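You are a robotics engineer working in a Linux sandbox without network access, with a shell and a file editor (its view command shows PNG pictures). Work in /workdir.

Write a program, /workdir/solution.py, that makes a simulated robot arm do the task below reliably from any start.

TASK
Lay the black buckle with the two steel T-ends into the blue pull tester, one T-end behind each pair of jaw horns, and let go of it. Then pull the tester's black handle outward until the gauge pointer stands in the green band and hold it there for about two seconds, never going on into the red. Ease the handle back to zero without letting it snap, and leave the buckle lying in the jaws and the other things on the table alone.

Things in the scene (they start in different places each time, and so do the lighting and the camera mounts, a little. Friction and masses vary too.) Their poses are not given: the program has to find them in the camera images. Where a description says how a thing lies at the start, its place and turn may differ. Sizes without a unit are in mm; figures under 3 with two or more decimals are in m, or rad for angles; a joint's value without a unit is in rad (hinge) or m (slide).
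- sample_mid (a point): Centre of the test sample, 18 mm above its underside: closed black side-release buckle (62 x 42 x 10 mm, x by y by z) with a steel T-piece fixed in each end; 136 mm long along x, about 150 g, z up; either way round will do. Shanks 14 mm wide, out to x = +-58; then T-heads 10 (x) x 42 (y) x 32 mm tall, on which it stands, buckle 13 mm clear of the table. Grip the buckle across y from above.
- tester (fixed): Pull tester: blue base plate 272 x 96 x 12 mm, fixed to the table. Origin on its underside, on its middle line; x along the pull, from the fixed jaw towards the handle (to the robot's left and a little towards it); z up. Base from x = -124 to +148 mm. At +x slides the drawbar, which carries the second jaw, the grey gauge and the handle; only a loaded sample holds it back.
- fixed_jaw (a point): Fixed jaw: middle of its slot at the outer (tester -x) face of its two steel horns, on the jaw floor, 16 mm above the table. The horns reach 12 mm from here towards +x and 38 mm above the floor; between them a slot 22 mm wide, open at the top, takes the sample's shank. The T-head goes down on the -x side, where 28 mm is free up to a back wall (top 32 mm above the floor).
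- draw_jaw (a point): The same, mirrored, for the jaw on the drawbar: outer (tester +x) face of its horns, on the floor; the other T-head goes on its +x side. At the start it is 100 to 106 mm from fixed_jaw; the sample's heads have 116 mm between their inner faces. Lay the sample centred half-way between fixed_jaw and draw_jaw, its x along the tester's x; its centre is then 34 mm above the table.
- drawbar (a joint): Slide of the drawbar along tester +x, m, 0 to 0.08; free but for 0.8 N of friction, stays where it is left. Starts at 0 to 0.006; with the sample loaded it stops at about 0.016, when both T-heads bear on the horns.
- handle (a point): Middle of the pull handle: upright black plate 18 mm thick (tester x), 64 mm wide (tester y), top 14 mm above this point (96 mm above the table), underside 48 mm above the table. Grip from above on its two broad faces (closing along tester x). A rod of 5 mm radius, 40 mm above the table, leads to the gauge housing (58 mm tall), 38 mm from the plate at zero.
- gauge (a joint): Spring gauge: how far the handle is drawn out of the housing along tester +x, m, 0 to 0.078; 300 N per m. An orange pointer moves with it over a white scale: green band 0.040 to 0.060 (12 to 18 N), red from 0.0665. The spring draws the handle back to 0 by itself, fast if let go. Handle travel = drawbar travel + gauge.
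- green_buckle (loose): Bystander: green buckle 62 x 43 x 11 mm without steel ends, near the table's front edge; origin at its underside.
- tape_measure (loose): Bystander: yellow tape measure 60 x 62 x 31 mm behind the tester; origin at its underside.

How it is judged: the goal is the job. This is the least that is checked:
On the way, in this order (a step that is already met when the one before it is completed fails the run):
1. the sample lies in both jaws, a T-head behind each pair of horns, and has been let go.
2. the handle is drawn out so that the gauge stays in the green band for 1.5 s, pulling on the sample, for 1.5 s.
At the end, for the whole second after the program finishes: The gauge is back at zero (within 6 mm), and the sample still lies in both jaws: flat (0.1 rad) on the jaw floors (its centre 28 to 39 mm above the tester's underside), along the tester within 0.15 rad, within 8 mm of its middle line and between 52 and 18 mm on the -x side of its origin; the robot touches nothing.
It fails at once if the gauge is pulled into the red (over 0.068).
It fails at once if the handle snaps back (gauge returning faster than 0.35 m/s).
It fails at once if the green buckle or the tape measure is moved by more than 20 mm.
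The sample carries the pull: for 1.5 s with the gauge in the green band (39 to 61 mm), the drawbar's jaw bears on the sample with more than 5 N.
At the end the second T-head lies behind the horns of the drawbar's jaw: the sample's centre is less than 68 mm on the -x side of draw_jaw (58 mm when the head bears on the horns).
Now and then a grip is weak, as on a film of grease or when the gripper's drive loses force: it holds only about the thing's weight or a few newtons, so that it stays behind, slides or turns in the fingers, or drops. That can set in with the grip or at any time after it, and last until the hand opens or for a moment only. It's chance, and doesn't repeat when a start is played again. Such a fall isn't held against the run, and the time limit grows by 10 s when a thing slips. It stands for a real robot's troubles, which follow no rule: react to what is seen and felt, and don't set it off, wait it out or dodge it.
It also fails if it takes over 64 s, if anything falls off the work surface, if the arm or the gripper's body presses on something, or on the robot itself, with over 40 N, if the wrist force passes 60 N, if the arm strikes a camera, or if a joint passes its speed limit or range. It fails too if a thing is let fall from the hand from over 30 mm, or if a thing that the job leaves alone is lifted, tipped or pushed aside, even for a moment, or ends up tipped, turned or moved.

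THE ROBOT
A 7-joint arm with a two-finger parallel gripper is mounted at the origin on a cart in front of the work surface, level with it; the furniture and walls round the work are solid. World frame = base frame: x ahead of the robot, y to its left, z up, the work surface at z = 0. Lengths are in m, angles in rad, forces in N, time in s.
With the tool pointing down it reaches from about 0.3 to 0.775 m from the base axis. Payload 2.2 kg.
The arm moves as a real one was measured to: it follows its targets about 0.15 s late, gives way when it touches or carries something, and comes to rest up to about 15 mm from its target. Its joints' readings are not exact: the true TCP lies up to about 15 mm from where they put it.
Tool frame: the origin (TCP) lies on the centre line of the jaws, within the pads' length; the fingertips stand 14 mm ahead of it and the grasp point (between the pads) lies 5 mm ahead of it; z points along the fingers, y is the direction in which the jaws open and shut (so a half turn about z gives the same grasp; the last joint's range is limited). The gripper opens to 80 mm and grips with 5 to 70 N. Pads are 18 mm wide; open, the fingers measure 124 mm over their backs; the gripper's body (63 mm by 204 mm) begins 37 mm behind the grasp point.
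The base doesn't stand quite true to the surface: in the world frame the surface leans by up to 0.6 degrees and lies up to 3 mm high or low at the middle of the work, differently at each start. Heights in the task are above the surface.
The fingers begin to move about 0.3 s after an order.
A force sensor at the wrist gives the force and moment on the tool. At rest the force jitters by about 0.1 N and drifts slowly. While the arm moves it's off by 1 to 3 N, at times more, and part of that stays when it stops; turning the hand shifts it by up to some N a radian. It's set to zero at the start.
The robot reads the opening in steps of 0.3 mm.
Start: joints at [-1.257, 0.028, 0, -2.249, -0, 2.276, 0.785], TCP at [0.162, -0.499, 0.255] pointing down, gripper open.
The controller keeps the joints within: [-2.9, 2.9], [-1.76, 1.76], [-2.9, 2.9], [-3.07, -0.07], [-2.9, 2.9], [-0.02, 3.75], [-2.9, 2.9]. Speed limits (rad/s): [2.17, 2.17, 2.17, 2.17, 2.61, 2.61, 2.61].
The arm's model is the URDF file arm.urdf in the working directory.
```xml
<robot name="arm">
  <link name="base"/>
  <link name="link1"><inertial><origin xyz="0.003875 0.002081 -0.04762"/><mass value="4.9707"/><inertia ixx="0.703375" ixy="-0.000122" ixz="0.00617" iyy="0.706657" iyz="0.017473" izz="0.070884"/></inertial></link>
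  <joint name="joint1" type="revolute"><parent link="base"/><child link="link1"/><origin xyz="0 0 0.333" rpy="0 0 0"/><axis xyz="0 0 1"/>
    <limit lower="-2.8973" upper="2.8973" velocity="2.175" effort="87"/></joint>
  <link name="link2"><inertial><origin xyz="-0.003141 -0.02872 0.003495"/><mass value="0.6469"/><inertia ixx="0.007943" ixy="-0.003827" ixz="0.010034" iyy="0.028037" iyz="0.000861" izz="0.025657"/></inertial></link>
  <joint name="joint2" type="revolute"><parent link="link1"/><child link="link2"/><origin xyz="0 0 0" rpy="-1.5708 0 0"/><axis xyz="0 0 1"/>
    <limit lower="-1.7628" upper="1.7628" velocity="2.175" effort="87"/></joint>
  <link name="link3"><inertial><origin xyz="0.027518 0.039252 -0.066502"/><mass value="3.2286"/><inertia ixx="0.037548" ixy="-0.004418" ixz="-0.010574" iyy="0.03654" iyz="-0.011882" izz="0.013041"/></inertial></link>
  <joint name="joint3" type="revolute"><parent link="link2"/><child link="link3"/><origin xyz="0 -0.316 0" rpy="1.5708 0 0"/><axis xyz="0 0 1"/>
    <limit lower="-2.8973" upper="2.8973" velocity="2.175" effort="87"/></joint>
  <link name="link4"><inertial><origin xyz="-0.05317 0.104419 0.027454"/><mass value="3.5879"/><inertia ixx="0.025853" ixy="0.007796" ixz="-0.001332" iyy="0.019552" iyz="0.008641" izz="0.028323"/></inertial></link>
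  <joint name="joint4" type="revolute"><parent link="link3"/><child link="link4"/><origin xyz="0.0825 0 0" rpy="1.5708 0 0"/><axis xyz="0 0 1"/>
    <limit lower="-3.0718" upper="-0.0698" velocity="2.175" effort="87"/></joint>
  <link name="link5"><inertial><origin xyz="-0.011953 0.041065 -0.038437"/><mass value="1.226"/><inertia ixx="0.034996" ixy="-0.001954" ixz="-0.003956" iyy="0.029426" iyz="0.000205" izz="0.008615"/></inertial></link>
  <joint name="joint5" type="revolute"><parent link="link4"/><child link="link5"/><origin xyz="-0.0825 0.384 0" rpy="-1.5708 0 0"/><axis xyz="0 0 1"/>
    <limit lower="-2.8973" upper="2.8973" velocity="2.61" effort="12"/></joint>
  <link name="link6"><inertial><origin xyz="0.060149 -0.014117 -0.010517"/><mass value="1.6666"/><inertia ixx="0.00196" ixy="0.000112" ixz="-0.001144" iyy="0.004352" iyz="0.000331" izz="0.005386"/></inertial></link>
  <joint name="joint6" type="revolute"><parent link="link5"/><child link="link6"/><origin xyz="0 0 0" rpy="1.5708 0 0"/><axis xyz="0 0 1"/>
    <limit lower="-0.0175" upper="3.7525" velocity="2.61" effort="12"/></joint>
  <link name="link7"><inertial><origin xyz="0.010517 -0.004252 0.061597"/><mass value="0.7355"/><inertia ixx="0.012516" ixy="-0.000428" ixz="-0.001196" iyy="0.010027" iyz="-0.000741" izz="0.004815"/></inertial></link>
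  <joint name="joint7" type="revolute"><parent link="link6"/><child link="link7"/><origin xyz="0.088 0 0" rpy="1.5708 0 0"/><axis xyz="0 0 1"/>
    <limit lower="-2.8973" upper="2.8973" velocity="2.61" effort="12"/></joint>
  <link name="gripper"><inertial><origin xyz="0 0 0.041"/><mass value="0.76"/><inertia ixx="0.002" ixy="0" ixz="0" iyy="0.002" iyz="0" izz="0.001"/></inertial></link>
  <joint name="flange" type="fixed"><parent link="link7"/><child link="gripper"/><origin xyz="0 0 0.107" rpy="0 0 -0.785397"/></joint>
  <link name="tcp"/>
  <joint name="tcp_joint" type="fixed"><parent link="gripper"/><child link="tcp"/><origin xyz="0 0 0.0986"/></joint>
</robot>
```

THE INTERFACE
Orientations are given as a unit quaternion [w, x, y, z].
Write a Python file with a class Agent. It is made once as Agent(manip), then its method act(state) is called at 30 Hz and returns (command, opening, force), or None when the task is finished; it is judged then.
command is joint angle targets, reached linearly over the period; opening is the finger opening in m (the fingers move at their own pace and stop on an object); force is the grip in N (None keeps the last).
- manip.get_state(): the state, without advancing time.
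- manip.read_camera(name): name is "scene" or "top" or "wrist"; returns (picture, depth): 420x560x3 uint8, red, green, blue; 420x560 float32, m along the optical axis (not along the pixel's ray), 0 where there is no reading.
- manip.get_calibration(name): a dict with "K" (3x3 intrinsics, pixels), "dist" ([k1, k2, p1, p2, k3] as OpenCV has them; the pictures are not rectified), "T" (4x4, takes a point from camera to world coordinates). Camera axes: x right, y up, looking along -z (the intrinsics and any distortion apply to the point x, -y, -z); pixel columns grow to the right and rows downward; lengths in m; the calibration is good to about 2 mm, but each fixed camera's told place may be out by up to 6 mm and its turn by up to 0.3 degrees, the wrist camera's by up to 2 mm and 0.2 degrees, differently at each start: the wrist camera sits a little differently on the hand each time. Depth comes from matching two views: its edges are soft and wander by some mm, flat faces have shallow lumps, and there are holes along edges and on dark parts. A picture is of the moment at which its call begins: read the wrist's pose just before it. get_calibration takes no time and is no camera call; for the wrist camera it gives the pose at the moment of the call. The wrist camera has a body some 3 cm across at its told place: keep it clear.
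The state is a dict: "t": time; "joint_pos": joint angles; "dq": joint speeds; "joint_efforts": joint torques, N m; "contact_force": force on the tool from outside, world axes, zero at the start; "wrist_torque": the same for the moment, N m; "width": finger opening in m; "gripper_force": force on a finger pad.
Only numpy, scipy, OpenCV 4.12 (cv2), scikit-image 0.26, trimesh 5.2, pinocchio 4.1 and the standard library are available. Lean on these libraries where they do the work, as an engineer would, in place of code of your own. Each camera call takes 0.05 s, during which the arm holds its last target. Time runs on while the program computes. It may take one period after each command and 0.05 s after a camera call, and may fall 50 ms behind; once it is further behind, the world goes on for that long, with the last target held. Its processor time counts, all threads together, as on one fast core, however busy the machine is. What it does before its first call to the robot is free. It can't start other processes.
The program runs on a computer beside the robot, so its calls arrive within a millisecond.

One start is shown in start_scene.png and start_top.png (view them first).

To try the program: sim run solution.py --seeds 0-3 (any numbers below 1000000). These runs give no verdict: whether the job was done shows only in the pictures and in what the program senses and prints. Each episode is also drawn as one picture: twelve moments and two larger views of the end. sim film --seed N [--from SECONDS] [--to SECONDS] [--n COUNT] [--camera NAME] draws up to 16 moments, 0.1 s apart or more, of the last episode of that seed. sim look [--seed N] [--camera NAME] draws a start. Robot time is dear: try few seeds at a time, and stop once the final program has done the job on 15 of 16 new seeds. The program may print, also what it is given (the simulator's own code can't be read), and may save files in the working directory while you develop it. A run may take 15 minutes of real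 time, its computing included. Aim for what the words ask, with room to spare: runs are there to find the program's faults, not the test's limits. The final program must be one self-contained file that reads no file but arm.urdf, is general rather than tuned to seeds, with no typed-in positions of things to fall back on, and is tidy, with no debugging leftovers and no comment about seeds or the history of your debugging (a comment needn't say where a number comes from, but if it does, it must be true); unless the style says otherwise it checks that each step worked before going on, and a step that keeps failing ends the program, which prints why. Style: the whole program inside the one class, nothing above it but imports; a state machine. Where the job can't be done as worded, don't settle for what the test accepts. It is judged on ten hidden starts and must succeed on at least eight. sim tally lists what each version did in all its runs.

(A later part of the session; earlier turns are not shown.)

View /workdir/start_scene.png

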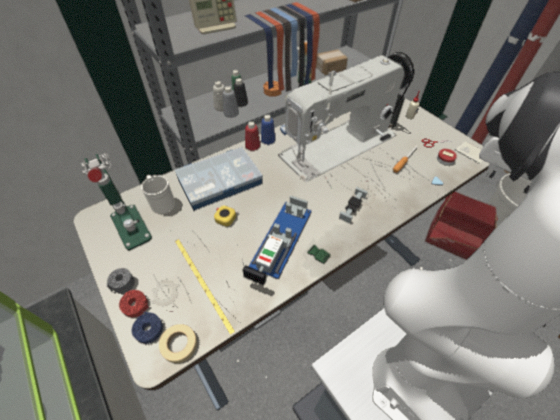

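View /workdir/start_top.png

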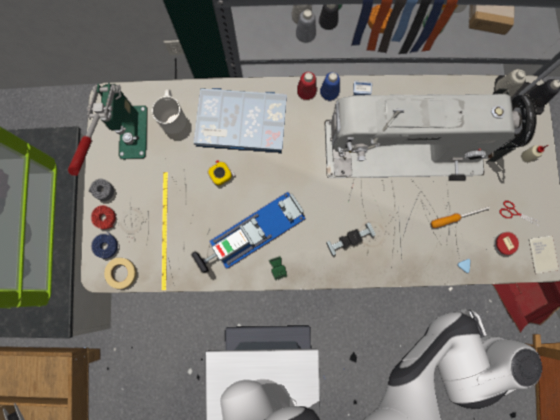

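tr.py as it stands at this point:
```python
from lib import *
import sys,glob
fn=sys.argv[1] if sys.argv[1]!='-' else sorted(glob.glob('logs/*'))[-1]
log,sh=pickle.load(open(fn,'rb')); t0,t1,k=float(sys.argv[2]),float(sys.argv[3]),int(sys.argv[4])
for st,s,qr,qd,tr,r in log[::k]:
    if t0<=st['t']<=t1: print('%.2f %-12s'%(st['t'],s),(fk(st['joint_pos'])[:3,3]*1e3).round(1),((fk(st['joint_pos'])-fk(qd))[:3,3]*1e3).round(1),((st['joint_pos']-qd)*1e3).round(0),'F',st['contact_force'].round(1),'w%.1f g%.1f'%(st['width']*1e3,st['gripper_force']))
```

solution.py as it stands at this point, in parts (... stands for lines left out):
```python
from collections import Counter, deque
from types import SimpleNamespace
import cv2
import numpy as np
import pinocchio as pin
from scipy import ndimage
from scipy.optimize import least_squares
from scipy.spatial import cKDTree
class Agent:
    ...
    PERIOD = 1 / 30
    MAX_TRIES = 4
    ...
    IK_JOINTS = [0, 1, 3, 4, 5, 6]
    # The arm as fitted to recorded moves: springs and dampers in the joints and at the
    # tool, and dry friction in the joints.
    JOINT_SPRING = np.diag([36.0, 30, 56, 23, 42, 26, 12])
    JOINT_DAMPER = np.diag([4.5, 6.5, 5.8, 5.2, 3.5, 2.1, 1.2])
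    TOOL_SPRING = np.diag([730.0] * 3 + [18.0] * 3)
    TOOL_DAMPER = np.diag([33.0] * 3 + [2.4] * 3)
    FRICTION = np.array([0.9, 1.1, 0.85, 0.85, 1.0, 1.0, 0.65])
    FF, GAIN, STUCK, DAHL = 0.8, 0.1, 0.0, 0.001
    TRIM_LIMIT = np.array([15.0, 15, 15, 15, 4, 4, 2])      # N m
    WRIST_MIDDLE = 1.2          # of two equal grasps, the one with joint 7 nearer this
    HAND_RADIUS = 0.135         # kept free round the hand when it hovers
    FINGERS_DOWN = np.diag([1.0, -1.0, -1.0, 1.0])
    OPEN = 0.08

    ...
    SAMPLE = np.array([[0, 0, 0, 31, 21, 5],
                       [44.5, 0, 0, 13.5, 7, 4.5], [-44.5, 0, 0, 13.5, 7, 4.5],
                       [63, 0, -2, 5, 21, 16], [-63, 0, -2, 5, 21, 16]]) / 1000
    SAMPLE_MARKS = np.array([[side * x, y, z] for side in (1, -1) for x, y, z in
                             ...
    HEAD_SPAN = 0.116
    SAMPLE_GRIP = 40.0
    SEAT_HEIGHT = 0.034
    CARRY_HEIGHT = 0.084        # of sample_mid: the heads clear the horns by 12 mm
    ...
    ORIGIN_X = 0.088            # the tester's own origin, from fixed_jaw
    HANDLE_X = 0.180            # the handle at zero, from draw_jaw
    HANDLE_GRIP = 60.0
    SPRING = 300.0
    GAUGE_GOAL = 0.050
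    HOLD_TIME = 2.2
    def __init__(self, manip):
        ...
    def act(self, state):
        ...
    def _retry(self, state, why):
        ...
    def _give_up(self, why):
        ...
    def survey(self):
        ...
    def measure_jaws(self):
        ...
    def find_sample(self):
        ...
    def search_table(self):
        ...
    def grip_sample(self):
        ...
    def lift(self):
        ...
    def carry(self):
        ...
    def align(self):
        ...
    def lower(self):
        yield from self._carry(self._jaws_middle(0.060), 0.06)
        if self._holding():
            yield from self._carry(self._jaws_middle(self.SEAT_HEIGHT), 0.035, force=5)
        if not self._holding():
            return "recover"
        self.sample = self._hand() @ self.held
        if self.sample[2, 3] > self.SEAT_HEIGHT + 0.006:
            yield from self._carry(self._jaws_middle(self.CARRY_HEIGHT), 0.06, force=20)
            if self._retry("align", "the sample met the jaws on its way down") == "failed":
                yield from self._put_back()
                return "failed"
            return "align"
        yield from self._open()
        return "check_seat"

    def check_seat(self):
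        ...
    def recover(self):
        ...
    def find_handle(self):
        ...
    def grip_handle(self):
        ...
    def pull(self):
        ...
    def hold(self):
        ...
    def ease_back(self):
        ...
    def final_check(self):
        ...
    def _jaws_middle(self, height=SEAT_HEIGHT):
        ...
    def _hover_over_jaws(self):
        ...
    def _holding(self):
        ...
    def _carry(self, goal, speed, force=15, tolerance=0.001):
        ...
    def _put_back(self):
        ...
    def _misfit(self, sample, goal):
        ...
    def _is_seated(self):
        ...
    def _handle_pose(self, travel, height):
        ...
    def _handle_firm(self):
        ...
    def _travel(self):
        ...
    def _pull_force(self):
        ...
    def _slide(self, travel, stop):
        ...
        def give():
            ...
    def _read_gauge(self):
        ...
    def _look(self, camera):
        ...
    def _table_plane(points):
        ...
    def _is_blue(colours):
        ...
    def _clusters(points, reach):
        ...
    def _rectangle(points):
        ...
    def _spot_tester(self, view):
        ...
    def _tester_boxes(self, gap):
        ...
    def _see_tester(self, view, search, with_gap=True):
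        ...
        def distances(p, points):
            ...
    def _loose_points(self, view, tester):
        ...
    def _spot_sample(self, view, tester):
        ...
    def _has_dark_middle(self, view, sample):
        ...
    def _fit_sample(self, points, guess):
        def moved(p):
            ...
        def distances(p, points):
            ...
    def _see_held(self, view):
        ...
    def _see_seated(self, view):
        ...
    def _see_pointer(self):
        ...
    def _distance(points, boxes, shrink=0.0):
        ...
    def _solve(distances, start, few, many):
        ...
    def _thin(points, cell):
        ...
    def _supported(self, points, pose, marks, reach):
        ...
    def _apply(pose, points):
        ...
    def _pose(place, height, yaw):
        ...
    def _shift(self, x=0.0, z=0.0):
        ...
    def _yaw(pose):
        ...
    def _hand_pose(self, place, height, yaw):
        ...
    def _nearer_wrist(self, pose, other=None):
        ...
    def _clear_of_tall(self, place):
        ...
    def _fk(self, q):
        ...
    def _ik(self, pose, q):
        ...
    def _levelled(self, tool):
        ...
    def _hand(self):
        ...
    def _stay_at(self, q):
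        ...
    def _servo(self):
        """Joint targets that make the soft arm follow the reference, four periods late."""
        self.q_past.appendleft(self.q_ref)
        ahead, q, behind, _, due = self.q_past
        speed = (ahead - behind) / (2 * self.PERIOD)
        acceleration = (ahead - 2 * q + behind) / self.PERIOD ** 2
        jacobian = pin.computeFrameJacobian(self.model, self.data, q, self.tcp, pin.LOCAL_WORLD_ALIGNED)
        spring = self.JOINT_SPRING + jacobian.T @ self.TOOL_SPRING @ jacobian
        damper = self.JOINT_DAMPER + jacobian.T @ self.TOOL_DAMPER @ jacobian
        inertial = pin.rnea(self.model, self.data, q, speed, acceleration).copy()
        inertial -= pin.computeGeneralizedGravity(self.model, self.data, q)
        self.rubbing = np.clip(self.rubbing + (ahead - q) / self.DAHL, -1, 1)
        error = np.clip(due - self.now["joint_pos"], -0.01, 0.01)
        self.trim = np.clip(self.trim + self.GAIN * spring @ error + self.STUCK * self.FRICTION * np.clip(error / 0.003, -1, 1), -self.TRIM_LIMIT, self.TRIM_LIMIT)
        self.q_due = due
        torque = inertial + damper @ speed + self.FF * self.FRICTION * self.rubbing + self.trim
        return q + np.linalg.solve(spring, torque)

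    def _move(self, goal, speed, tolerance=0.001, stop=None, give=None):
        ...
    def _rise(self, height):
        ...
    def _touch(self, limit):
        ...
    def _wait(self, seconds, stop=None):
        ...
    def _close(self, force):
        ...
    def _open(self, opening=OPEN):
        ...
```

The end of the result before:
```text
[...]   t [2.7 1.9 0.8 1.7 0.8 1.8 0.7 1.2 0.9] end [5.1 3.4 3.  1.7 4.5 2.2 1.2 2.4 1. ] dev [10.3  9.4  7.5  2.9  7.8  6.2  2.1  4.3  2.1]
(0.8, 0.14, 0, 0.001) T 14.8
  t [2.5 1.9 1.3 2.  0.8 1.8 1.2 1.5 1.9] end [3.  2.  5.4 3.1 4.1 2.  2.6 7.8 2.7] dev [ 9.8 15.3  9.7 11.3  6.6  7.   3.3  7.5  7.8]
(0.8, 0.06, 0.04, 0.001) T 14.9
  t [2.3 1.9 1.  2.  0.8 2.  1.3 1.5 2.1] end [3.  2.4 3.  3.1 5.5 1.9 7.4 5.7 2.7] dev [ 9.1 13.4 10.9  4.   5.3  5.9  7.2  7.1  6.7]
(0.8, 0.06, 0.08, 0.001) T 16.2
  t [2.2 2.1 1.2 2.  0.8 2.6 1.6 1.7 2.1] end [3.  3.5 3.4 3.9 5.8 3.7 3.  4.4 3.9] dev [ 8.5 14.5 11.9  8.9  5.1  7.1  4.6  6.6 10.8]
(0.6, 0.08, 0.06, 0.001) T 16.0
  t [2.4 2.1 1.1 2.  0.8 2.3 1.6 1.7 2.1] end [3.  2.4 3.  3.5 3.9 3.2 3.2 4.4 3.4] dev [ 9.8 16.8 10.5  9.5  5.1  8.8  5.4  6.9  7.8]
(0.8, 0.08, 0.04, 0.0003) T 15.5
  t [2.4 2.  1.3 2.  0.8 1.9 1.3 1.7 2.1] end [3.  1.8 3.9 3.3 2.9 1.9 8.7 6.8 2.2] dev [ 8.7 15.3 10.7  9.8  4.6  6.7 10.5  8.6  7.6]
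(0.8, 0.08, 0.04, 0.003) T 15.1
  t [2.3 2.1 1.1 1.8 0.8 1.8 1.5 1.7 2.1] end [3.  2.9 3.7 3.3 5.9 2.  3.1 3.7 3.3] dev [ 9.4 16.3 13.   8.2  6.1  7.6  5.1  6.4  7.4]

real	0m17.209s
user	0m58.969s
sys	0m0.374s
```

```bash
cd /workdir; sed -i 's|error = np.clip(due - self.now\["joint_pos"\], -0.01, 0.01)|error = np.clip(due - self.now["joint_pos"], -0.01, 0.01) / (1 + (np.linalg.norm(due - behind) / self.GATE) ** 2)|; s|FF, GAIN, STUCK, DAHL = 0.8, 0.1, 0.0, 0.001|FF, GAIN, STUCK, DAHL, GATE = 0.8, 0.1, 0.0, 0.001, 1|' solution.py; sed -i 's/a.DAHL=par/a.DAHL,a.GATE=par/' cl.py
time OMP_NUM_THREADS=1 python3 cl.py "[(f,g,s,d,G) for f,g,s,d in [(.8,.03,0,.001),(.8,.045,0,.001),(.8,.06,0,.001),(.65,.05,0,.001),(.65,.07,0,.001),(.8,.04,.01,.001),(.8,.05,0,.003)] for G in (9,.02)]"
```

```text
(0.8, 0.03, 0, 0.001, 9) T 11.3
  t [2.3 1.8 0.7 1.3 0.8 1.6 0.8 1.1 0.8] end [3.8 3.5 2.8 1.8 7.8 2.  1.9 1.  0.9] dev [11.   7.7  6.2  3.2  9.   7.7  2.2  3.8  1.8]
(0.8, 0.03, 0, 0.001, 0.02) T 11.0
  t [2.5 1.7 0.7 1.2 0.8 1.4 0.7 1.2 0.8] end [3.7 3.  2.9 1.1 8.5 2.  1.  1.  0.8] dev [12.   8.9  6.1  3.3  9.   8.6  2.1  4.   1.6]
(0.8, 0.045, 0, 0.001, 9) T 12.2
  t [2.4 1.9 0.8 1.5 0.8 1.9 0.9 1.1 0.8] end [4.6 2.9 3.  1.7 6.4 2.  1.  2.8 0.8] dev [10.6  7.5  7.1  2.8  8.7  7.3  2.1  3.5  2.9]
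(0.8, 0.045, 0, 0.001, 0.02) T 10.2
  t [2.4 1.7 0.8 1.  0.8 1.4 0.5 0.9 0.8] end [3.2 2.6 3.  1.  8.6 2.  1.  1.  0.7] dev [12.   8.7  6.7  2.9  9.4  8.3  2.   4.2  1.3]
(0.8, 0.06, 0, 0.001, 9) T 12.4
  t [2.7 1.9 0.8 1.7 0.8 1.8 0.7 1.2 0.9] end [5.1 3.4 3.  1.7 4.5 2.2 1.2 2.4 1. ] dev [10.3  9.4  7.5  2.9  7.8  6.2  2.1  4.3  2.1]
(0.8, 0.06, 0, 0.001, 0.02) T 9.9
  t [2.2 1.5 0.8 0.9 0.8 1.4 0.7 0.7 0.8] end [3.3 2.3 3.  1.2 8.5 2.  1.  1.  0.8] dev [11.9  8.4  7.1  2.7  9.5  8.2  2.   3.5  1.1]
(0.65, 0.05, 0, 0.001, 9) T 11.0
  t [2.4 1.8 0.8 1.4 0.8 1.6 0.7 0.8 0.8] end [3.3 3.9 3.  1.7 7.5 2.  1.  1.  0.9] dev [11.4  7.4  7.7  2.8  9.6  7.3  2.6  3.7  1.1]
(0.65, 0.05, 0, 0.001, 0.02) T 9.9
  t [2.1 1.6 0.8 0.8 0.8 1.4 0.7 1.  0.8] end [2.9 2.6 3.  1.  9.9 1.9 1.2 1.2 0.7] dev [12.6  8.2  7.   3.2 10.3  9.3  1.8  3.5  1.4]
(0.65, 0.07, 0, 0.001, 9) T 11.9
  t [2.6 1.7 1.  1.6 0.8 1.6 0.6 0.7 1.3] end [3.3 2.8 3.6 1.7 4.3 2.  1.  1.  1.4] dev [11.1  8.8  9.6  7.6  8.   5.3  2.4  4.   1.2]
(0.65, 0.07, 0, 0.001, 0.02) T 9.8
  t [2.1 1.5 0.8 0.9 0.8 1.4 0.6 0.9 0.8] end [3.  2.  3.  1.3 8.2 2.  1.  3.1 1. ] dev [12.6  7.7  7.4  2.7  9.4  7.5  2.7  3.5  3.1]
(0.8, 0.04, 0.01, 0.001, 9) T 13.4
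  t [2.5 1.9 1.  1.6 0.8 1.9 0.9 1.3 1.5] end [3.6 3.9 3.  1.8 4.1 2.4 1.8 5.5 1.4] dev [10.6  8.2  7.1  5.4  7.1  6.4  2.1  5.5  5.7]
(0.8, 0.04, 0.01, 0.001, 0.02) T 11.4
  t [2.1 1.5 0.8 1.4 0.8 1.8 0.7 1.1 1.3] end [3.  2.  3.  1.2 6.1 2.  1.  5.7 1.7] dev [12.1  8.3  7.   2.7  8.   7.   2.3  5.6  5.9]
(0.8, 0.05, 0, 0.003, 9) T 13.0
  t [2.4 1.9 1.  1.5 0.8 1.9 1.  1.5 1. ] end [5.  3.1 3.2 1.4 5.7 2.4 2.4 3.2 1. ] dev [10.9  7.6  7.4  5.3  8.5  6.9  2.7  3.5  3.3]
(0.8, 0.05, 0, 0.003, 0.02) T 10.7
  t [2.3 1.6 0.8 1.  0.8 1.5 0.9 1.  0.8] end [3.1 2.5 3.  1.  8.5 2.  1.9 1.2 0.8] dev [12.2  8.2  6.9  2.7  9.6  8.7  2.   3.8  1.9]

real	0m24.803s
user	1m20.885s
sys	0m0.328s
```

```bash
cd /workdir; python3 - <<'E'
s=open('solution.py').read()
s=s.replace("    FF, GAIN, STUCK, DAHL, GATE = 0.8, 0.1, 0.0, 0.001, 1\n","")
a=s.index('        self.rubbing = np.clip'); b=s.index('        return q + np.linalg.solve')
s=s[:a]+'''        self.rubbing = np.clip(self.rubbing + (ahead - q) / 0.001, -1, 1)
        # What the model misses is integrated away, mostly while the arm is slow.
        gain = 0.055 / (1 + (np.linalg.norm(due - behind) / 0.02) ** 2)
        error = np.clip(due - self.now["joint_pos"], -0.01, 0.01)
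        self.trim = np.clip(self.trim + gain * spring @ error, -self.TRIM_LIMIT, self.TRIM_LIMIT)
        torque = inertial + damper @ speed + 0.75 * self.FRICTION * self.rubbing + self.trim
'''+s[b:]
s=s.replace("self._jaws_middle(0.060)","self._jaws_middle(0.062)")
open('solution.py','w').write(s)
E
sed -i 's/s.q_due.copy()/s.q_past[4].copy()/' wrap.txt
cat solution.py wrap.txt > dev.py; sim run dev.py --seeds 1; python3 tr.py - 0 60 5
```

```text
seed 1: ran (30.63 s)
  peaks (forces smoothed over 0.04 s; joint_speed as a share of its limit): {'wrist_N': 15.56, 'joint_speed': 0.71}
  printed:
    29.3 s: done, the sample was tested and lies in the jaws
    | survey@0.0 | measure_jaws@0.1 | find_sample@2.1 | grip_sample@3.4 | lift@6.0 held(True [ 0.2 -0.4  3.2] [ 0.2  0.5 -0.4] w42.3 mis312.2) | carry@6.7 held(True [ 0.2 -1.1  3.2] [ 0.1  0.4 -0.3] w42.3 mis1.0) | lower@8.2 | check_seat@10.8 seat(True [-1.2 -0.4 -0. ] [ 0.  -0.1  0.2] gap100.5) | find_handle@12.5 | grip_handle@14.1 | pull@17.7 gauge(48.7 kin48.6 F14.6) | hold@21.6 gauge(49.5 kin49.4 F14.9) | ease_back@23.8 | final_check@28.4 seat(True [ 0.9 -1.3  0. ] [-0.1 -0.3 -0.2] gap114.3) | done@29.3
    logs/1799217600_1379.pkl
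seed 1 drawn, picture: /workdir/pics/film_4_1.png
1 run
0.00 survey       [ 162.  -499.3  253. ] [0. 0. 0.] [0. 0. 0. 0. 0. 0. 0.] F [0. 0. 0.] w80.6 g0.0
0.22 measure_jaws [ 162.  -499.2  252.7] [-0.   0.  -0.2] [-0.  0.  0.  0.  0. -0. -0.] F [ 0.1 -0.  -0.1] w80.6 g0.0
0.38 measure_jaws [ 164.3 -496.2  249.9] [-0.6 -0.3 -2.3] [-1.  5.  0.  1. -0.  1. -5.] F [-1.2 -1.   0. ] w80.3 g0.0
0.55 measure_jaws [ 176.8 -482.9  245.1] [-0.4 -2.1 -3.9] [-2. 12. -0.  4. -0.  6. -9.] F [-0.3  0.4  0.8] w80.0 g0.0
0.72 measure_jaws [ 201.9 -452.5  239.6] [-0.6 -2.5 -2.9] [ -3.  10.   0.   4.  -0.   7. -11.] F [ 0.  -1.1 -1.6] w80.0 g0.0
0.88 measure_jaws [ 239.1 -405.5  230.7] [-1.5 -1.9 -2. ] [ -5.   5.  -0.  -0.  -1.   7. -12.] F [-1.3 -0.9  0.3] w80.0 g0.0
1.05 measure_jaws [ 286.1 -346.3  218.7] [-2.7 -1.3 -1.6] [ -6.   1.   0.  -4.  -1.   6. -12.] F [-2.2 -0.6  1.9] w80.0 g0.0
1.22 measure_jaws [ 338.8 -280.8  205.3] [-3.6 -1.1 -1.1] [ -7.  -2.   0.  -4.  -1.  -2. -11.] F [-0.3  0.3 -0.5] w80.0 g0.0
1.38 measure_jaws [ 391.7 -214.9  191.4] [-4.3 -0.5 -1.3] [-5. -3.  0. -5. -1. -8. -8.] F [1.8 1.3 0.8] w80.0 g0.0
1.55 measure_jaws [ 440.2 -156.1  178.4] [-4.  -0.3 -1.9] [ -3.  -0.   0.  -3.  -1. -11.  -5.] F [0.2 1.7 0. ] w80.0 g0.0
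1.72 measure_jaws [ 479.3 -109.5  167.7] [-3.  -0.1 -2.7] [ -1.   4.   0.   0.  -0. -12.  -4.] F [-0.2  0.5 -0.8] w80.0 g0.0
1.88 measure_jaws [506.8 -78.4 161.4] [-0.8  0.2 -2.6] [ 0.  7.  0.  5. -0. -9. -3.] F [0.3 1.9 1.2] w80.0 g0.0
2.05 measure_jaws [520.6 -63.1 158.4] [ 0.7  0.5 -2.4] [ 1.  8.  0.  7. -0. -5. -3.] F [ 0.6  0.9 -0.1] w80.0 g0.0
2.27 find_sample  [523.3 -59.6 157.9] [ 0.5  0.6 -2.1] [ 1.  7.  0.  5.  0. -4. -4.] F [ 0.2 -0.1 -0.1] w80.0 g0.0
2.43 find_sample  [522.4 -62.6 157.7] [ 1.1  1.1 -2.2] [ 3.  8. -0.  7.  0. -4. -3.] F [0.5 1.  0.1] w80.0 g0.0
2.60 find_sample  [510.9 -90.1 155.9] [ 1.   1.2 -2.5] [ 3.  7. -0.  2.  0.  5. -5.] F [0.2 2.9 0.9] w80.0 g0.0
2.77 find_sample  [ 486.8 -146.1  154. ] [ 0.3  1.9 -1.6] [ 4.  3. -1. -2.  1.  6. -5.] F [-0.8  1.1  1.2] w80.0 g0.0
2.93 find_sample  [ 456.6 -215.7  151.3] [-0.8  2.9 -0.9] [ 5. -2. -1. -5.  3.  0. -4.] F [-1.2 -0.4  1.4] w80.0 g0.0
3.10 find_sample  [ 429.9 -276.9  149. ] [-2.1  2.9 -0.2] [ 3. -6. -1. -8.  1. -3. -2.] F [-1.  -2.  -0.7] w80.0 g0.0
3.27 find_sample  [ 417.4 -312.7  147.6] [-0.6  0.9  0.1] [ 2. -2. -1. -3. -3. -1.  1.] F [-0.8 -1.2 -0.7] w80.0 g0.0
3.48 grip_sample  [ 415.6 -320.5  146.5] [ 0.2 -0.3 -0.7] [ 1.  3. -1.  2. -3.  0.  1.] F [-0.3  0.2 -0.1] w80.0 g0.0
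3.65 grip_sample  [ 414.7 -320.   142.7] [-1.1  0.7 -0.7] [ 1.  0. -1. -0. -2. -6. -1.] F [-0.4  0.3  1. ] w80.0 g0.0
3.82 grip_sample  [ 416.9 -323.7  110.5] [-3.3  2.6  2.3] [  1. -11.  -1.  -6.   3. -18.  -6.] F [0.4 0.1 0.1] w80.0 g0.0
3.98 grip_sample  [ 422.2 -330.1   73.6] [-2.2  1.7  0.7] [ 1. -6. -1. -5.  2. -8. -3.] F [-0.8  0.1 -2.6] w80.0 g0.0
4.15 grip_sample  [ 423.7 -331.7   66.2] [-1.2  0.7 -2.9] [ 0.  5. -1. -0.  2.  1. -1.] F [-0.2 -0.1 -0.3] w80.0 g0.0
4.32 grip_sample  [ 424.6 -332.3   66.9] [-0.3 -0.  -2.2] [ 0.  5. -1.  2.  2.  1. -1.] F [-0.2 -0.1 -0. ] w80.0 g0.0
4.48 grip_sample  [ 424.3 -332.1   65.3] [-0.6  0.2 -0.2] [ 0.  0. -1.  1.  2. -4. -1.] F [-0.4  0.   0.9] w80.0 g0.0
4.65 grip_sample  [ 423.6 -331.5   53.2] [-1.3  0.8  2.3] [ 1. -8. -1. -4.  2. -9. -3.] F [ 0.5 -0.7  0.7] w80.0 g0.0
4.82 grip_sample  [ 423.6 -331.5   36.6] [-1.3  0.7  1.6] [ 0. -6. -1. -4.  1. -6. -2.] F [-0.6 -0.  -0.6] w80.0 g0.0
4.98 grip_sample  [ 424.2 -331.9   28.9] [-0.7  0.2 -0.3] [ 0. -0. -1. -1.  1. -0. -2.] F [-0.7 -0.5 -0. ] w80.0 g0.0
5.15 grip_sample  [ 424.7 -332.3   28.6] [-0.3 -0.2 -0.5] [ 0.  1. -1.  0.  1.  0. -2.] F [-0.4 -0.   0.4] w80.0 g0.0
5.32 grip_sample  [ 424.9 -332.4   28.8] [-0.  -0.3 -0.4] [ 0.  1. -1.  1.  1.  0. -1.] F [-0.4  0.1  0.3] w80.0 g0.0
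5.48 grip_sample  [ 424.9 -332.4   28.8] [-0.  -0.3 -0.4] [ 0.  1. -1.  1.  0.  0. -1.] F [-0.4  0.2  0.2] w67.5 g0.0
5.65 grip_sample  [ 424.9 -332.4   28.8] [-0.  -0.3 -0.4] [ 0.  1. -1.  1.  0.  0. -1.] F [-0.5  0.1  0.1] w51.1 g0.0
5.82 grip_sample  [ 424.9 -332.5   28.8] [-0.  -0.3 -0.4] [ 0.  1. -1.  1. -0.  0. -0.] F [-0.4  0.1 -0.5] w42.3 g40.0
5.98 lift         [ 424.9 -332.5   28.8] [-0.  -0.3 -0.4] [ 0.  1. -1.  1. -0.  0. -0.] F [-0.4  0.  -0.5] w42.3 g40.0
6.15 lift         [ 425.2 -332.7   29.4] [ 0.3 -0.6 -1.1] [ 0.  4. -1.  2. -0.  3. -0.] F [-0.7  0.4 -2.5] w42.3 g40.0
6.32 lift         [ 428.7 -335.5   42.6] [ 3.7 -3.3 -3.5] [-0. 16. -1.  9. -1. 22. -0.] F [-0.7 -0.1 -3.1] w42.3 g40.0
6.48 lift         [ 429.1 -336.3   69. ] [ 4.1 -3.9 -4.1] [-1. 18. -1. 10. -1. 25. -0.] F [-0.5 -0.5 -2.2] w42.3 g40.0
6.65 lift         [ 427.8 -335.6   90.6] [ 2.8 -3.2 -1.4] [-1.  9. -1.  6. -2. 17. -0.] F [-0.4 -0.7 -0.4] w42.3 g40.0
6.87 carry        [ 426.5 -334.1   94.7] [ 1.6 -1.7 -0.3] [-0.  3. -1.  1. -2. 13. -0.] F [-0.3 -0.  -1.7] w42.3 g40.0
7.03 carry        [ 428.3 -327.6   93.6] [ 0.9 -0.9 -1.4] [ 0.  5. -1.  0. -2. 10.  6.] F [-0.6 -1.1 -1.5] w42.3 g40.0
7.20 carry        [ 436.  -305.    93.2] [-1.1 -1.1 -1.8] [-2.  4. -1.  0. -4.  3. 10.] F [-2.  -0.4 -2.4] w42.3 g40.0
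7.37 carry        [ 453.1 -263.9   94.1] [-1.8 -1.9 -0.7] [-4.  1. -1. -1. -8. -0. 10.] F [-2.1 -1.5 -0.5] w42.3 g40.0
7.53 carry        [ 476.  -209.5   94.5] [-2.  -1.6 -0.3] [ -4.  -1.  -1.  -2. -12.  -1.  12.] F [-0.9 -0.7 -1.7] w42.3 g40.0
7.70 carry        [ 500.3 -153.9   95.8] [-1.2 -1.4  1.2] [ -2.  -5.  -0.  -5. -11.   3.  12.] F [-0.5 -0.5 -0.7] w42.3 g40.0
7.87 carry        [ 519.8 -108.3   96.2] [-0.8 -0.9  1.7] [-1. -6. -0. -5. -8.  3.  9.] F [-0.7  1.5 -1.9] w42.3 g40.0
8.03 carry        [531.8 -81.   95.5] [-0.3 -0.5  1. ] [-0. -4. -0. -4. -6.  4.  7.] F [-0.3  2.3 -1.6] w42.3 g40.0
8.20 lower        [535.8 -72.4  94.9] [ 0.1 -0.2  0.5] [ 0. -2. -0. -3. -5.  6.  6.] F [ 0.4  1.1 -1.8] w42.3 g40.0
8.42 lower        [535.5 -72.1  94. ] [-0.3 -0.1  0.3] [ 0. -2. -0. -3. -6.  4.  6.] F [0.5 0.2 0.2] w42.3 g40.0
8.58 lower        [532.1 -71.7  81.2] [-3.2  1.1  1.2] [  2.  -7.  -0.  -5.  -4. -13.   6.] F [ 0.2  1.1 -2.1] w42.3 g40.0
8.75 lower        [532.  -73.   72.5] [-3.   0.2  0.1] [ 0. -5. -0. -5. -3. -8.  3.] F [ 0.4  0.2 -1.8] w42.3 g40.0
8.92 lower        [532.9 -73.5  72. ] [-2.2 -0.2 -0.3] [-0. -2. -0. -3. -2. -6.  2.] F [-0.3  0.4 -1.5] w42.3 g40.0
9.08 lower        [533.7 -73.6  72.4] [-1.4 -0.3  0.1] [-0. -2. -0. -1. -1. -5.  2.] F [ 0.2  0.1 -1.5] w42.3 g40.0
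9.25 lower        [534.  -73.6  72.5] [-1.  -0.4  0.2] [-0. -2. -0. -1. -1. -4.  1.] F [ 0.3  0.3 -1.4] w42.3 g40.0
9.42 lower        [534.3 -73.7  72.4] [-0.8 -0.4  0.1] [-0. -1. -0. -1. -1. -3.  1.] F [ 0.   0.4 -1.5] w42.3 g40.0
9.58 lower        [534.4 -73.7  70.9] [-0.6 -0.4  0.2] [-0. -1. -0. -1. -1. -3.  0.] F [ 0.   0.7 -0.5] w42.3 g40.0
9.75 lower        [534.5 -73.6  64.1] [-0.6 -0.4  0.6] [-0. -2. -0. -1. -0. -4.  0.] F [ 0.1  0.3 -0.5] w42.3 g40.0
9.92 lower        [534.6 -73.5  53.6] [-0.4 -0.3  0.4] [-0. -1. -0. -0.  0. -3. -1.] F [-0.1  0.4 -1.6] w42.3 g40.0
10.08 lower        [535.  -73.2  45.6] [-0.   0.1 -0.4] [-0.  1.  0.  1.  1. -0. -1.] F [ 0.8  0.2 -1.8] w42.3 g40.0
10.25 lower        [535.6 -73.   43.9] [ 0.6  0.2 -0.5] [-0.  2.  0.  2.  1.  1. -1.] F [ 0.3  0.1 -0.5] w42.3 g40.0
10.42 lower        [535.9 -73.1  44.1] [ 0.8  0.2 -0.3] [-0.  2.  0.  2.  1.  1. -1.] F [ 0.3  0.2 -1.1] w42.3 g40.0
10.58 lower        [536.1 -73.1  44.2] [ 1.   0.1 -0.2] [-0.  2.  0.  2.  1.  1. -1.] F [0.3 0.3 0. ] w48.4 g0.0
10.75 lower        [536.3 -73.1  44.3] [ 1.2  0.1 -0.1] [-0.  2.  0.  3.  1.  1. -1.] F [ 0.3  0.2 -0. ] w64.5 g0.0
10.92 check_seat   [536.3 -73.1  44.3] [ 1.2  0.1 -0.1] [-0.  2.  0.  3.  1.  1. -1.] F [ 0.3  0.2 -0.1] w78.6 g0.0
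11.08 check_seat   [540.9 -73.8  58.2] [ 5.6 -0.6 -1.4] [-0. 11.  0.  8. -0. 21.  0.] F [-1.3 -0.3 -0.6] w80.0 g0.0
11.25 check_seat   [542.4 -74.3  99.1] [ 6.3 -1.1 -2.8] [-1. 16.  0.  9. -3. 27.  2.] F [1.2 0.7 2.1] w80.0 g0.0
11.42 check_seat   [540.3 -74.1 119.5] [ 4.  -1.   2.3] [-1.  0.  0.  4. -3. 11.  2.] F [0.4 0.3 0.3] w80.0 g0.0
11.58 check_seat   [540.8 -73.6 136.7] [ 4.6 -0.6 -0.3] [-1.  6.  0.  1. -0. 26.  1.] F [-1.   0.2 -1.8] w80.0 g0.0
11.75 check_seat   [538.  -70.4 166.5] [ 1.9  2.5 -0.7] [ 4.  3.  0. -1.  3. 12.  1.] F [-0.1  0.2  1.2] w80.0 g0.0
11.92 check_seat   [538.3 -70.2 169.7] [2.2 2.6 2.5] [ 4. -4.  0. -1.  3.  8.  1.] F [0.2 0.  0.1] w80.0 g0.0
12.08 check_seat   [537.7 -70.1 169.4] [1.7 2.7 2.3] [ 4. -4.  0. -1.  3.  5.  1.] F [ 0.5 -0.1 -0.5] w80.0 g0.0
12.25 check_seat   [537.2 -70.1 169.2] [1.1 2.7 2. ] [ 4. -4.  0. -1.  3.  2.  1.] F [ 0.2  0.3 -0.1] w80.0 g0.0
12.42 check_seat   [536.8 -70.4 169. ] [0.7 2.5 1.9] [ 4. -4. -0. -1.  2.  1.  1.] F [0.1 0.  0.3] w80.0 g0.0
12.63 find_handle  [536.4 -71.2 168.9] [0.3 1.6 1.7] [ 4. -4. -2. -1.  1. -1.  1.] F [0.1 0.3 0.3] w80.0 g0.0
12.80 find_handle  [533.4 -70.4 167.2] [-0.6 -1.  -0.2] [-0.  0. -2.  0. -0. -3.  4.] F [ 0.9 -0.8  0.1] w80.0 g0.0
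12.97 find_handle  [521.9 -56.  165.5] [-1.  -4.8 -2.9] [-8.  6. -2.  0. -2.  2.  6.] F [ 1.1 -0.5  1.1] w80.0 g0.0
13.13 find_handle  [501.6 -21.4 168.3] [-0.2 -4.6 -2.2] [-8.  5. -1. -0. -2.  5.  6.] F [1.6 2.4 1.7] w80.0 g0.0
13.30 find_handle  [474.9  22.4 171.9] [-0.8 -3.4 -1.1] [-7. -0. -0. -4. -1.  5.  3.] F [1.9 2.6 0.4] w80.0 g0.0
13.47 find_handle  [450.1  61.7 174.8] [-1.8 -3.2 -0.5] [-6. -4. -0. -7.  2.  3. -4.] F [-1.1 -0.1  0.5] w80.0 g0.0
13.63 find_handle  [434.4  86.7 176.5] [-2.  -3.3 -0.2] [ -7.  -6.  -0.  -7.   4.  -0. -10.] F [ 0.1  1.6 -0.2] w80.0 g0.0
13.80 find_handle  [429.5  95.5 176.8] [-1.8 -2.8 -0.4] [ -6.  -4.  -0.  -6.   5.  -2. -11.] F [ 0.1  1.1 -0.2] w80.0 g0.0
13.97 find_handle  [429.4  95.9 176.8] [-1.8 -2.6 -0.4] [ -5.  -4.  -0.  -5.   3.  -2. -10.] F [ 0.   1.3 -0.2] w80.0 g0.0
14.18 grip_handle  [429.5  96.7 177. ] [-1.7 -1.9 -0.3] [ -3.  -4.  -0.  -5.   2.  -0. -10.] F [0.6 1.1 0.2] w80.0 g0.0
14.35 grip_handle  [428.1  99.3 174.4] [-1.3 -1.5  1.2] [-3. -6. -0. -2.  2. -7. -9.] F [0.5 0.5 1.6] w80.0 g0.0
14.52 grip_handle  [419.8 110.8 154.6] [-0.2 -1.9  2.4] [ -4.  -7.  -0.   1.  -1. -12.  -5.] F [-0.6  2.1  0.1] w73.9 g0.0
14.68 grip_handle  [411.6 121.2 134.2] [-0.4 -1.7  0.2] [-3. -2. -0. -1. -3. -5. -0.] F [-0.3  1.7 -1.1] w57.8 g0.0
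14.85 grip_handle  [410.7 123.  130.8] [-0.4 -1.  -1.3] [-2.  3. -0. -0. -3. -0.  1.] F [-0.   1.2  0.3] w50.4 g0.0
15.02 grip_handle  [410.7 123.  129.7] [-0.5 -0.9 -0.3] [-2. -0. -0. -0. -3. -3.  1.] F [0.  0.7 0.8] w50.1 g0.0
15.18 grip_handle  [410.5 123.2 118.5] [-0.7 -0.8  1.8] [ -1.  -7.  -0.  -1.  -1. -10.  -1.] F [ 0.   1.1 -0.2] w50.1 g0.0
15.35 grip_handle  [410.1 123.4 100.2] [-1.1 -0.6  1.2] [-0. -6. -0. -2.  1. -8. -2.] F [ 0.6  0.7 -0.4] w50.1 g0.0
15.52 grip_handle  [410.8 123.8  89.8] [-0.4 -0.2 -0.7] [ 0.  2. -0.  1.  2. -2. -2.] F [-0.   1.6 -0.4] w50.1 g0.0
15.68 grip_handle  [411.4 124.   89. ] [ 0.2  0.  -1.1] [ 0.  4. -0.  3.  2. -1. -1.] F [-0.   1.4 -0.3] w50.1 g0.0
15.85 grip_handle  [411.7 124.1  89.2] [ 0.5  0.1 -0.9] [ 0.  4. -0.  3.  1. -1. -1.] F [-0.1  1.3  0. ] w50.1 g0.0
16.02 grip_handle  [411.7 124.1  89.2] [ 0.5  0.1 -0.9] [ 0.  4. -0.  3.  1. -1. -1.] F [-0.1  1.3 -0. ] w50.1 g0.0
16.18 grip_handle  [411.7 124.1  89.2] [ 0.5  0.1 -0.9] [ 0.  4. -0.  3.  1. -1. -0.] F [-0.2  1.3  0. ] w50.1 g0.0
16.35 grip_handle  [411.7 124.1  89.2] [ 0.5  0.1 -0.9] [ 0.  4. -0.  3.  0. -1. -0.] F [-0.2  1.2 -0.1] w50.1 g0.0
16.52 grip_handle  [411.7 124.1  89.2] [ 0.6  0.2 -0.9] [ 0.  4. -0.  3.  0. -0. -0.] F [-0.3  1.2 -0.1] w50.1 g0.0
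16.68 grip_handle  [411.8 124.1  89.2] [ 0.6  0.2 -0.9] [ 0.  4. -0.  3.  0. -0. -0.] F [-0.2  1.3  0. ] w50.1 g0.0
16.85 grip_handle  [411.8 124.1  89.2] [ 0.6  0.2 -0.9] [ 0.  4. -0.  3.  0. -0. -0.] F [-0.2  1.3 -0. ] w50.1 g0.0
17.02 grip_handle  [411.8 124.2  89.3] [ 0.6  0.2 -0.9] [ 0.  4. -0.  3.  0.  0. -0.] F [-0.2  1.3 -0. ] w50.1 g0.0
17.18 grip_handle  [411.8 124.2  89.3] [ 0.6  0.2 -0.9] [ 0.  4. -0.  3.  0.  0. -0.] F [-0.3  1.3  0. ] w43.7 g0.0
17.35 grip_handle  [411.8 124.2  89.3] [ 0.7  0.2 -0.9] [ 0.  4. -0.  3.  0.  0. -0.] F [-0.2  1.3 -0.1] w27.6 g0.0
17.52 grip_handle  [411.8 124.3  89.3] [ 0.6  0.3 -0.9] [ 0.  4.  0.  3. -1.  0.  0.] F [-0.1  1.  -0.3] w17.8 g59.9
17.68 pull         [411.8 124.3  89.3] [ 0.6  0.3 -0.9] [ 0.  4.  0.  3. -1.  0.  0.] F [-0.3  1.  -0.3] w17.8 g59.9
17.85 pull         [411.8 124.3  89.3] [ 0.6  0.3 -0.9] [ 0.  4.  0.  3. -1.  0.  0.] F [-0.2  1.  -0.3] w17.8 g59.9
18.02 pull         [411.8 124.3  89.3] [ 0.8 -0.  -0.9] [-1.  4.  0.  3. -1.  0. -1.] F [-0.3  1.  -0.3] w17.8 g59.9
18.18 pull         [411.2 125.1  89.3] [ 1.  -0.4 -0.8] [-2.  4.  0.  3. -1.  0. -3.] F [ 1.2  0.9 -1.5] w17.8 g59.9
18.35 pull         [409.4 127.9  89.4] [ 0.7  0.1 -0.8] [-1.  3.  0.  0. -1.  7. -2.] F [ 3.4  2.  -4.1] w17.8 g60.0
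18.52 pull         [407.  132.   89.4] [ 0.5  0.5 -0.5] [ 1.  2.  0. -0. -1.  6. -1.] F [ 3.1  2.1 -4. ] w17.8 g60.0
18.68 pull         [404.1 136.6  89.4] [ 0.7  0.3 -0.3] [ 0.  2.  0.  0. -0.  5. -2.] F [ 3.7  1.5 -4.2] w17.8 g60.0
18.85 pull         [400.6 142.2  89.4] [0.8 0.2 0.1] [-0.  1.  0.  0.  1.  4. -3.] F [ 4.4  2.  -4.4] w17.8 g60.0
19.02 pull         [397.5 147.3  89.4] [ 1.6 -1.   0.3] [-4.  1.  0.  1.  0.  4. -6.] F [ 5.   0.  -4.7] w17.8 g60.0
19.18 pull         [394.4 152.3  89.4] [ 2.7 -2.6  0.6] [-8.  1.  0.  2. -1.  3. -9.] F [ 5.3 -1.8 -4. ] w17.8 g60.0
19.35 pull         [391.1 157.7  89.3] [ 3.3 -3.6  0.9] [-11.  -0.   0.   2.  -2.   3. -10.] F [ 6.9 -3.  -4. ] w17.8 g60.1
19.52 pull         [388.  162.7  89.3] [ 3.7 -4.3  1.1] [-13.  -1.   0.   2.  -3.   2. -11.] F [ 7.8 -4.2 -3.6] w17.8 g60.1
19.68 pull         [385.3 167.   89.3] [ 4.1 -4.8  1.2] [-15.  -1.   0.   2.  -4.   2. -12.] F [ 8.  -5.9 -3.2] w17.8 g60.1
19.85 pull         [383.2 170.4  89.3] [ 4.2 -5.   1.2] [-15.  -1.   0.   2.  -4.   2. -12.] F [ 9.5 -6.6 -3.4] w17.8 g60.1
20.02 pull         [381.7 172.8  89.3] [ 4.1 -5.   1.2] [-15.  -1.  -0.   2.  -4.   2. -11.] F [ 9.9 -7.1 -3.1] w17.8 g60.2
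20.18 pull         [380.7 174.4  89.3] [ 3.8 -4.6  1.2] [-13.  -2.  -1.   1.  -4.   1. -10.] F [10.2 -7.5 -2.3] w17.8 g60.2
20.35 pull         [380.2 175.3  89.3] [ 3.3 -4.   1.2] [-11.  -2.  -1.   1.  -4.   2.  -8.] F [ 9.8 -8.3 -1.5] w17.8 g60.2
20.52 pull         [379.7 176.   89.2] [ 2.8 -3.3  1.2] [-9. -2. -1.  1. -4.  2. -6.] F [ 9.9 -8.6 -0.7] w17.8 g60.2
20.68 pull         [379.2 176.8  89.2] [ 2.4 -2.5  1.2] [-7. -2. -1.  0. -4.  2. -4.] F [10.  -9.  -0.2] w17.8 g60.2
20.85 pull         [378.8 177.4  89.2] [ 2.  -1.9  1.2] [-5. -2. -1.  0. -4.  2. -2.] F [10.  -9.2 -0.1] w17.8 g60.2
21.02 pull         [378.6 177.9  89.2] [ 1.7 -1.5  1.2] [-4. -3. -1. -0. -4.  2. -1.] F [10.3 -9.2  0.2] w17.8 g60.2
21.18 pull         [378.3 178.2  89.2] [ 1.5 -1.1  1.2] [-3. -3. -1. -0. -4.  2. -0.] F [10.4 -9.3  0.3] w17.8 g60.2
21.35 pull         [378.2 178.5  89.2] [ 1.3 -0.9  1.1] [-2. -3. -1. -0. -4.  2.  1.] F [10.4 -9.2  0.8] w17.8 g60.2
21.52 pull         [378.  178.7  89.2] [ 1.1 -0.7  1.1] [-1. -3. -1. -0. -4.  2.  1.] F [10.4 -9.2  1.1] w17.8 g60.2
21.73 hold         [377.9 178.9  89.2] [ 1.  -0.5  1.1] [-1. -3. -1. -0. -4.  2.  1.] F [10.6 -9.4  1.7] w17.8 g60.2
21.90 hold         [377.8 178.9  89.1] [ 1.  -0.4  1.1] [-1. -3. -1. -1. -4.  2.  2.] F [10.6 -9.2  1.8] w17.8 g60.2
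22.07 hold         [377.8 179.   89.1] [ 0.9 -0.3  1.1] [-0. -3. -1. -1. -4.  2.  2.] F [10.8 -9.3  2. ] w17.8 g60.2
22.23 hold         [377.7 179.1  89.1] [ 0.8 -0.2  1.1] [-0. -3. -1. -1. -4.  2.  2.] F [10.8 -9.3  2.2] w17.8 g60.2
22.40 hold         [377.7 179.2  89.1] [ 0.8 -0.2  1.1] [ 0. -3. -1. -1. -4.  2.  2.] F [10.7 -9.2  2.4] w17.8 g60.2
22.57 hold         [377.6 179.2  89.1] [ 0.8 -0.1  1.1] [ 0. -3. -1. -1. -4.  2.  2.] F [10.9 -9.2  2.6] w17.8 g60.1
22.73 hold         [377.6 179.2  89.1] [ 0.7 -0.1  1.1] [ 0. -3. -1. -1. -4.  2.  2.] F [11.  -9.3  2.7] w17.8 g60.1
22.90 hold         [377.6 179.3  89.1] [ 0.7 -0.1  1.1] [ 0. -3. -1. -1. -4.  2.  2.] F [11.2 -9.1  2.9] w17.8 g60.1
23.07 hold         [377.6 179.3  89.1] [ 0.7 -0.1  1. ] [ 1. -3. -1. -1. -4.  2.  2.] F [11.2 -8.9  3. ] w17.8 g60.1
23.23 hold         [377.5 179.3  89.1] [ 0.6 -0.   1. ] [ 1. -3. -1. -1. -4.  2.  2.] F [11.3 -9.   3.2] w17.8 g60.1
23.40 hold         [377.5 179.3  89.1] [ 0.6 -0.   1. ] [ 1. -3. -1. -1. -4.  2.  2.] F [11.4 -9.   3.2] w17.8 g60.1
23.57 hold         [377.5 179.3  89.1] [ 0.6 -0.   1. ] [ 1. -3. -1. -1. -4.  2.  2.] F [11.4 -8.8  3.3] w17.8 g60.1
23.73 hold         [377.5 179.3  89.1] [ 0.6 -0.   1. ] [ 1. -3. -1. -1. -4.  2.  2.] F [11.6 -8.8  3.3] w17.8 g60.1
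23.95 ease_back    [377.5 179.3  89.1] [0.6 0.  1. ] [ 1. -3. -1. -1. -4.  2.  2.] F [11.7 -8.6  3.4] w17.8 g60.1
24.12 ease_back    [377.5 179.3  89.1] [0.3 0.1 0.9] [ 1. -3. -1. -1. -4.  2.  3.] F [11.8 -8.7  3.4] w17.8 g60.1
24.28 ease_back    [377.7 179.   89.1] [-0.3  0.7  0.9] [ 3. -3. -1. -2. -4.  3.  6.] F [11.3 -8.4  2.5] w17.8 g60.2
24.45 ease_back    [379.1 176.9  89.1] [-0.7  0.9  0.8] [ 4. -3. -1. -1. -4. -2.  8.] F [ 9.8 -8.3  3.5] w17.8 g60.2
24.62 ease_back    [381.3 173.3  89.1] [-1.   1.2  0.7] [ 5. -3. -1. -0. -3. -5.  8.] F [ 8.5 -7.2  3.5] w17.8 g60.1
24.78 ease_back    [384.  169.   89.1] [-1.6  2.1  0.6] [ 8. -3. -1. -1.  3. -4.  4.] F [ 8.  -5.9  3.2] w17.8 g60.1
24.95 ease_back    [387.1 163.9  89.1] [-2.4  3.2  0.5] [11. -3. -1. -2. 11. -4.  0.] F [ 6.9 -4.5  3.1] w17.8 g60.0
25.12 ease_back    [390.6 158.4  89.1] [-3.   4.2  0.2] [14. -3. -1. -2. 13. -3.  1.] F [ 5.9 -3.5  4.2] w17.8 g60.0
25.28 ease_back    [393.8 153.1  89.1] [-3.7  5.1 -0.1] [16. -2. -1. -3. 12. -3.  4.] F [ 4.3 -2.   4.2] w17.8 g60.0
25.45 ease_back    [396.6 148.6  89.1] [-4.2  5.8 -0.4] [18. -2. -1. -4. 12. -2.  6.] F [ 3.1 -1.1  3.7] w17.8 g60.0
25.62 ease_back    [398.8 145.2  89.1] [-4.5  6.2 -0.6] [18. -2. -0. -4. 11. -2.  7.] F [2.5 0.1 3.5] w17.8 g60.0
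25.78 ease_back    [400.2 142.9  89.1] [-4.5  6.3 -0.7] [17. -2.  1. -4. 11. -1.  7.] F [1.6 0.6 3.5] w17.8 g60.0
25.95 ease_back    [401.1 141.5  89.2] [-4.2  5.8 -0.7] [15. -1.  2. -4. 11. -1.  6.] F [1.5 1.1 3.6] w17.8 g60.0
26.12 ease_back    [401.6 140.6  89.2] [-3.8  5.1 -0.8] [13. -1.  2. -3. 11. -1.  3.] F [1.3 1.  2.4] w17.8 g60.0
26.28 ease_back    [402.1 139.8  89.2] [-3.3  4.3 -0.8] [10. -0.  2. -3. 11. -1.  1.] F [1.3 1.4 2. ] w17.8 g60.0
26.45 ease_back    [402.6 139.   89.2] [-2.8  3.4 -0.8] [ 8.  0.  2. -2. 11. -1. -1.] F [0.9 1.6 1.9] w17.8 g60.0
26.62 ease_back    [403.1 138.3  89.2] [-2.3  2.7 -0.8] [ 6.  0.  2. -2. 11. -1. -2.] F [0.9 1.9 1.6] w17.8 g60.0
26.78 ease_back    [403.4 137.7  89.2] [-1.9  2.1 -0.8] [ 5.  1.  2. -1. 11. -1. -4.] F [0.6 1.9 1.8] w17.8 g60.0
26.95 ease_back    [403.5 137.6  89.2] [-1.9  2.  -0.8] [ 4.  1.  2. -1. 11. -1. -4.] F [0.2 2.4 2. ] w17.8 g60.0
27.12 ease_back    [403.6 137.5  89.2] [-1.8  1.9 -0.8] [ 4.  1.  2. -1. 11. -1. -4.] F [0.2 2.4 1.5] w17.8 g60.0
27.28 ease_back    [403.9 137.   89.2] [-1.5  1.5 -0.8] [ 2.  1.  2. -1. 11. -1. -5.] F [-0.   2.4  1.2] w17.8 g60.0
27.45 ease_back    [404.1 136.6  89.2] [-1.2  1.  -0.7] [ 1.  1.  2. -1. 11. -1. -6.] F [0.1 2.6 0.7] w17.8 g60.0
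27.62 ease_back    [404.2 136.3  89.2] [-1.1  0.7 -0.8] [ 0.  1.  2. -0. 11. -2. -6.] F [0.  1.9 0.5] w18.8 g0.0
27.78 ease_back    [404.2 134.1  88.3] [-1.1 -1.4 -1.7] [-4.  3.  2. -0. 11. -3. -6.] F [-0.1  1.3  0.2] w33.6 g0.0
27.95 ease_back    [404.5 133.9  88.3] [-0.8 -1.7 -1.7] [-5.  3.  2.  0. 11. -3. -6.] F [-0.   1.3 -0. ] w48.4 g0.0
28.12 ease_back    [407.  134.6  99.7] [ 1.8 -0.7 -4.2] [-5. 16.  2.  3.  6. 16. -2.] F [ 1.   1.7 -1.6] w50.1 g0.0
28.28 ease_back    [407.  133.9 139.6] [ 2.4 -0.4 -6.3] [-5. 22.  2.  3. -6. 23.  5.] F [ 0.3 -0.2  0.9] w50.1 g0.0
28.45 final_check  [404.7 132.7 166.1] [ 0.4 -1.2 -0.8] [-4.  3.  2.  1. -9. -1.  8.] F [0.  0.8 1.2] w50.1 g0.0
28.62 final_check  [405.4 131.4 168.7] [ 0.  -0.8  0. ] [-3. -0.  2. -0. -9. -0. 12.] F [-1.   2.1 -0.9] w50.1 g0.0
28.78 final_check  [416.8 113.3 183.6] [-1.2  1.1 -4.6] [ 2.  9.  2. -5. -9. 14. 22.] F [0.4 3.4 0.1] w53.4 g0.0
28.95 final_check  [441.8  75.2 220.3] [-0.4  0.9 -4.6] [  1.  10.   2.  -3. -10.  10.  20.] F [-0.7  1.5  0.8] w68.9 g0.0
29.12 final_check  [463.1  40.9 254.2] [ 0.1 -0.6 -2.5] [ -1.   6.   2.  -0. -11.   3.  14.] F [1.6 0.  0.9] w79.6 g0.0
```

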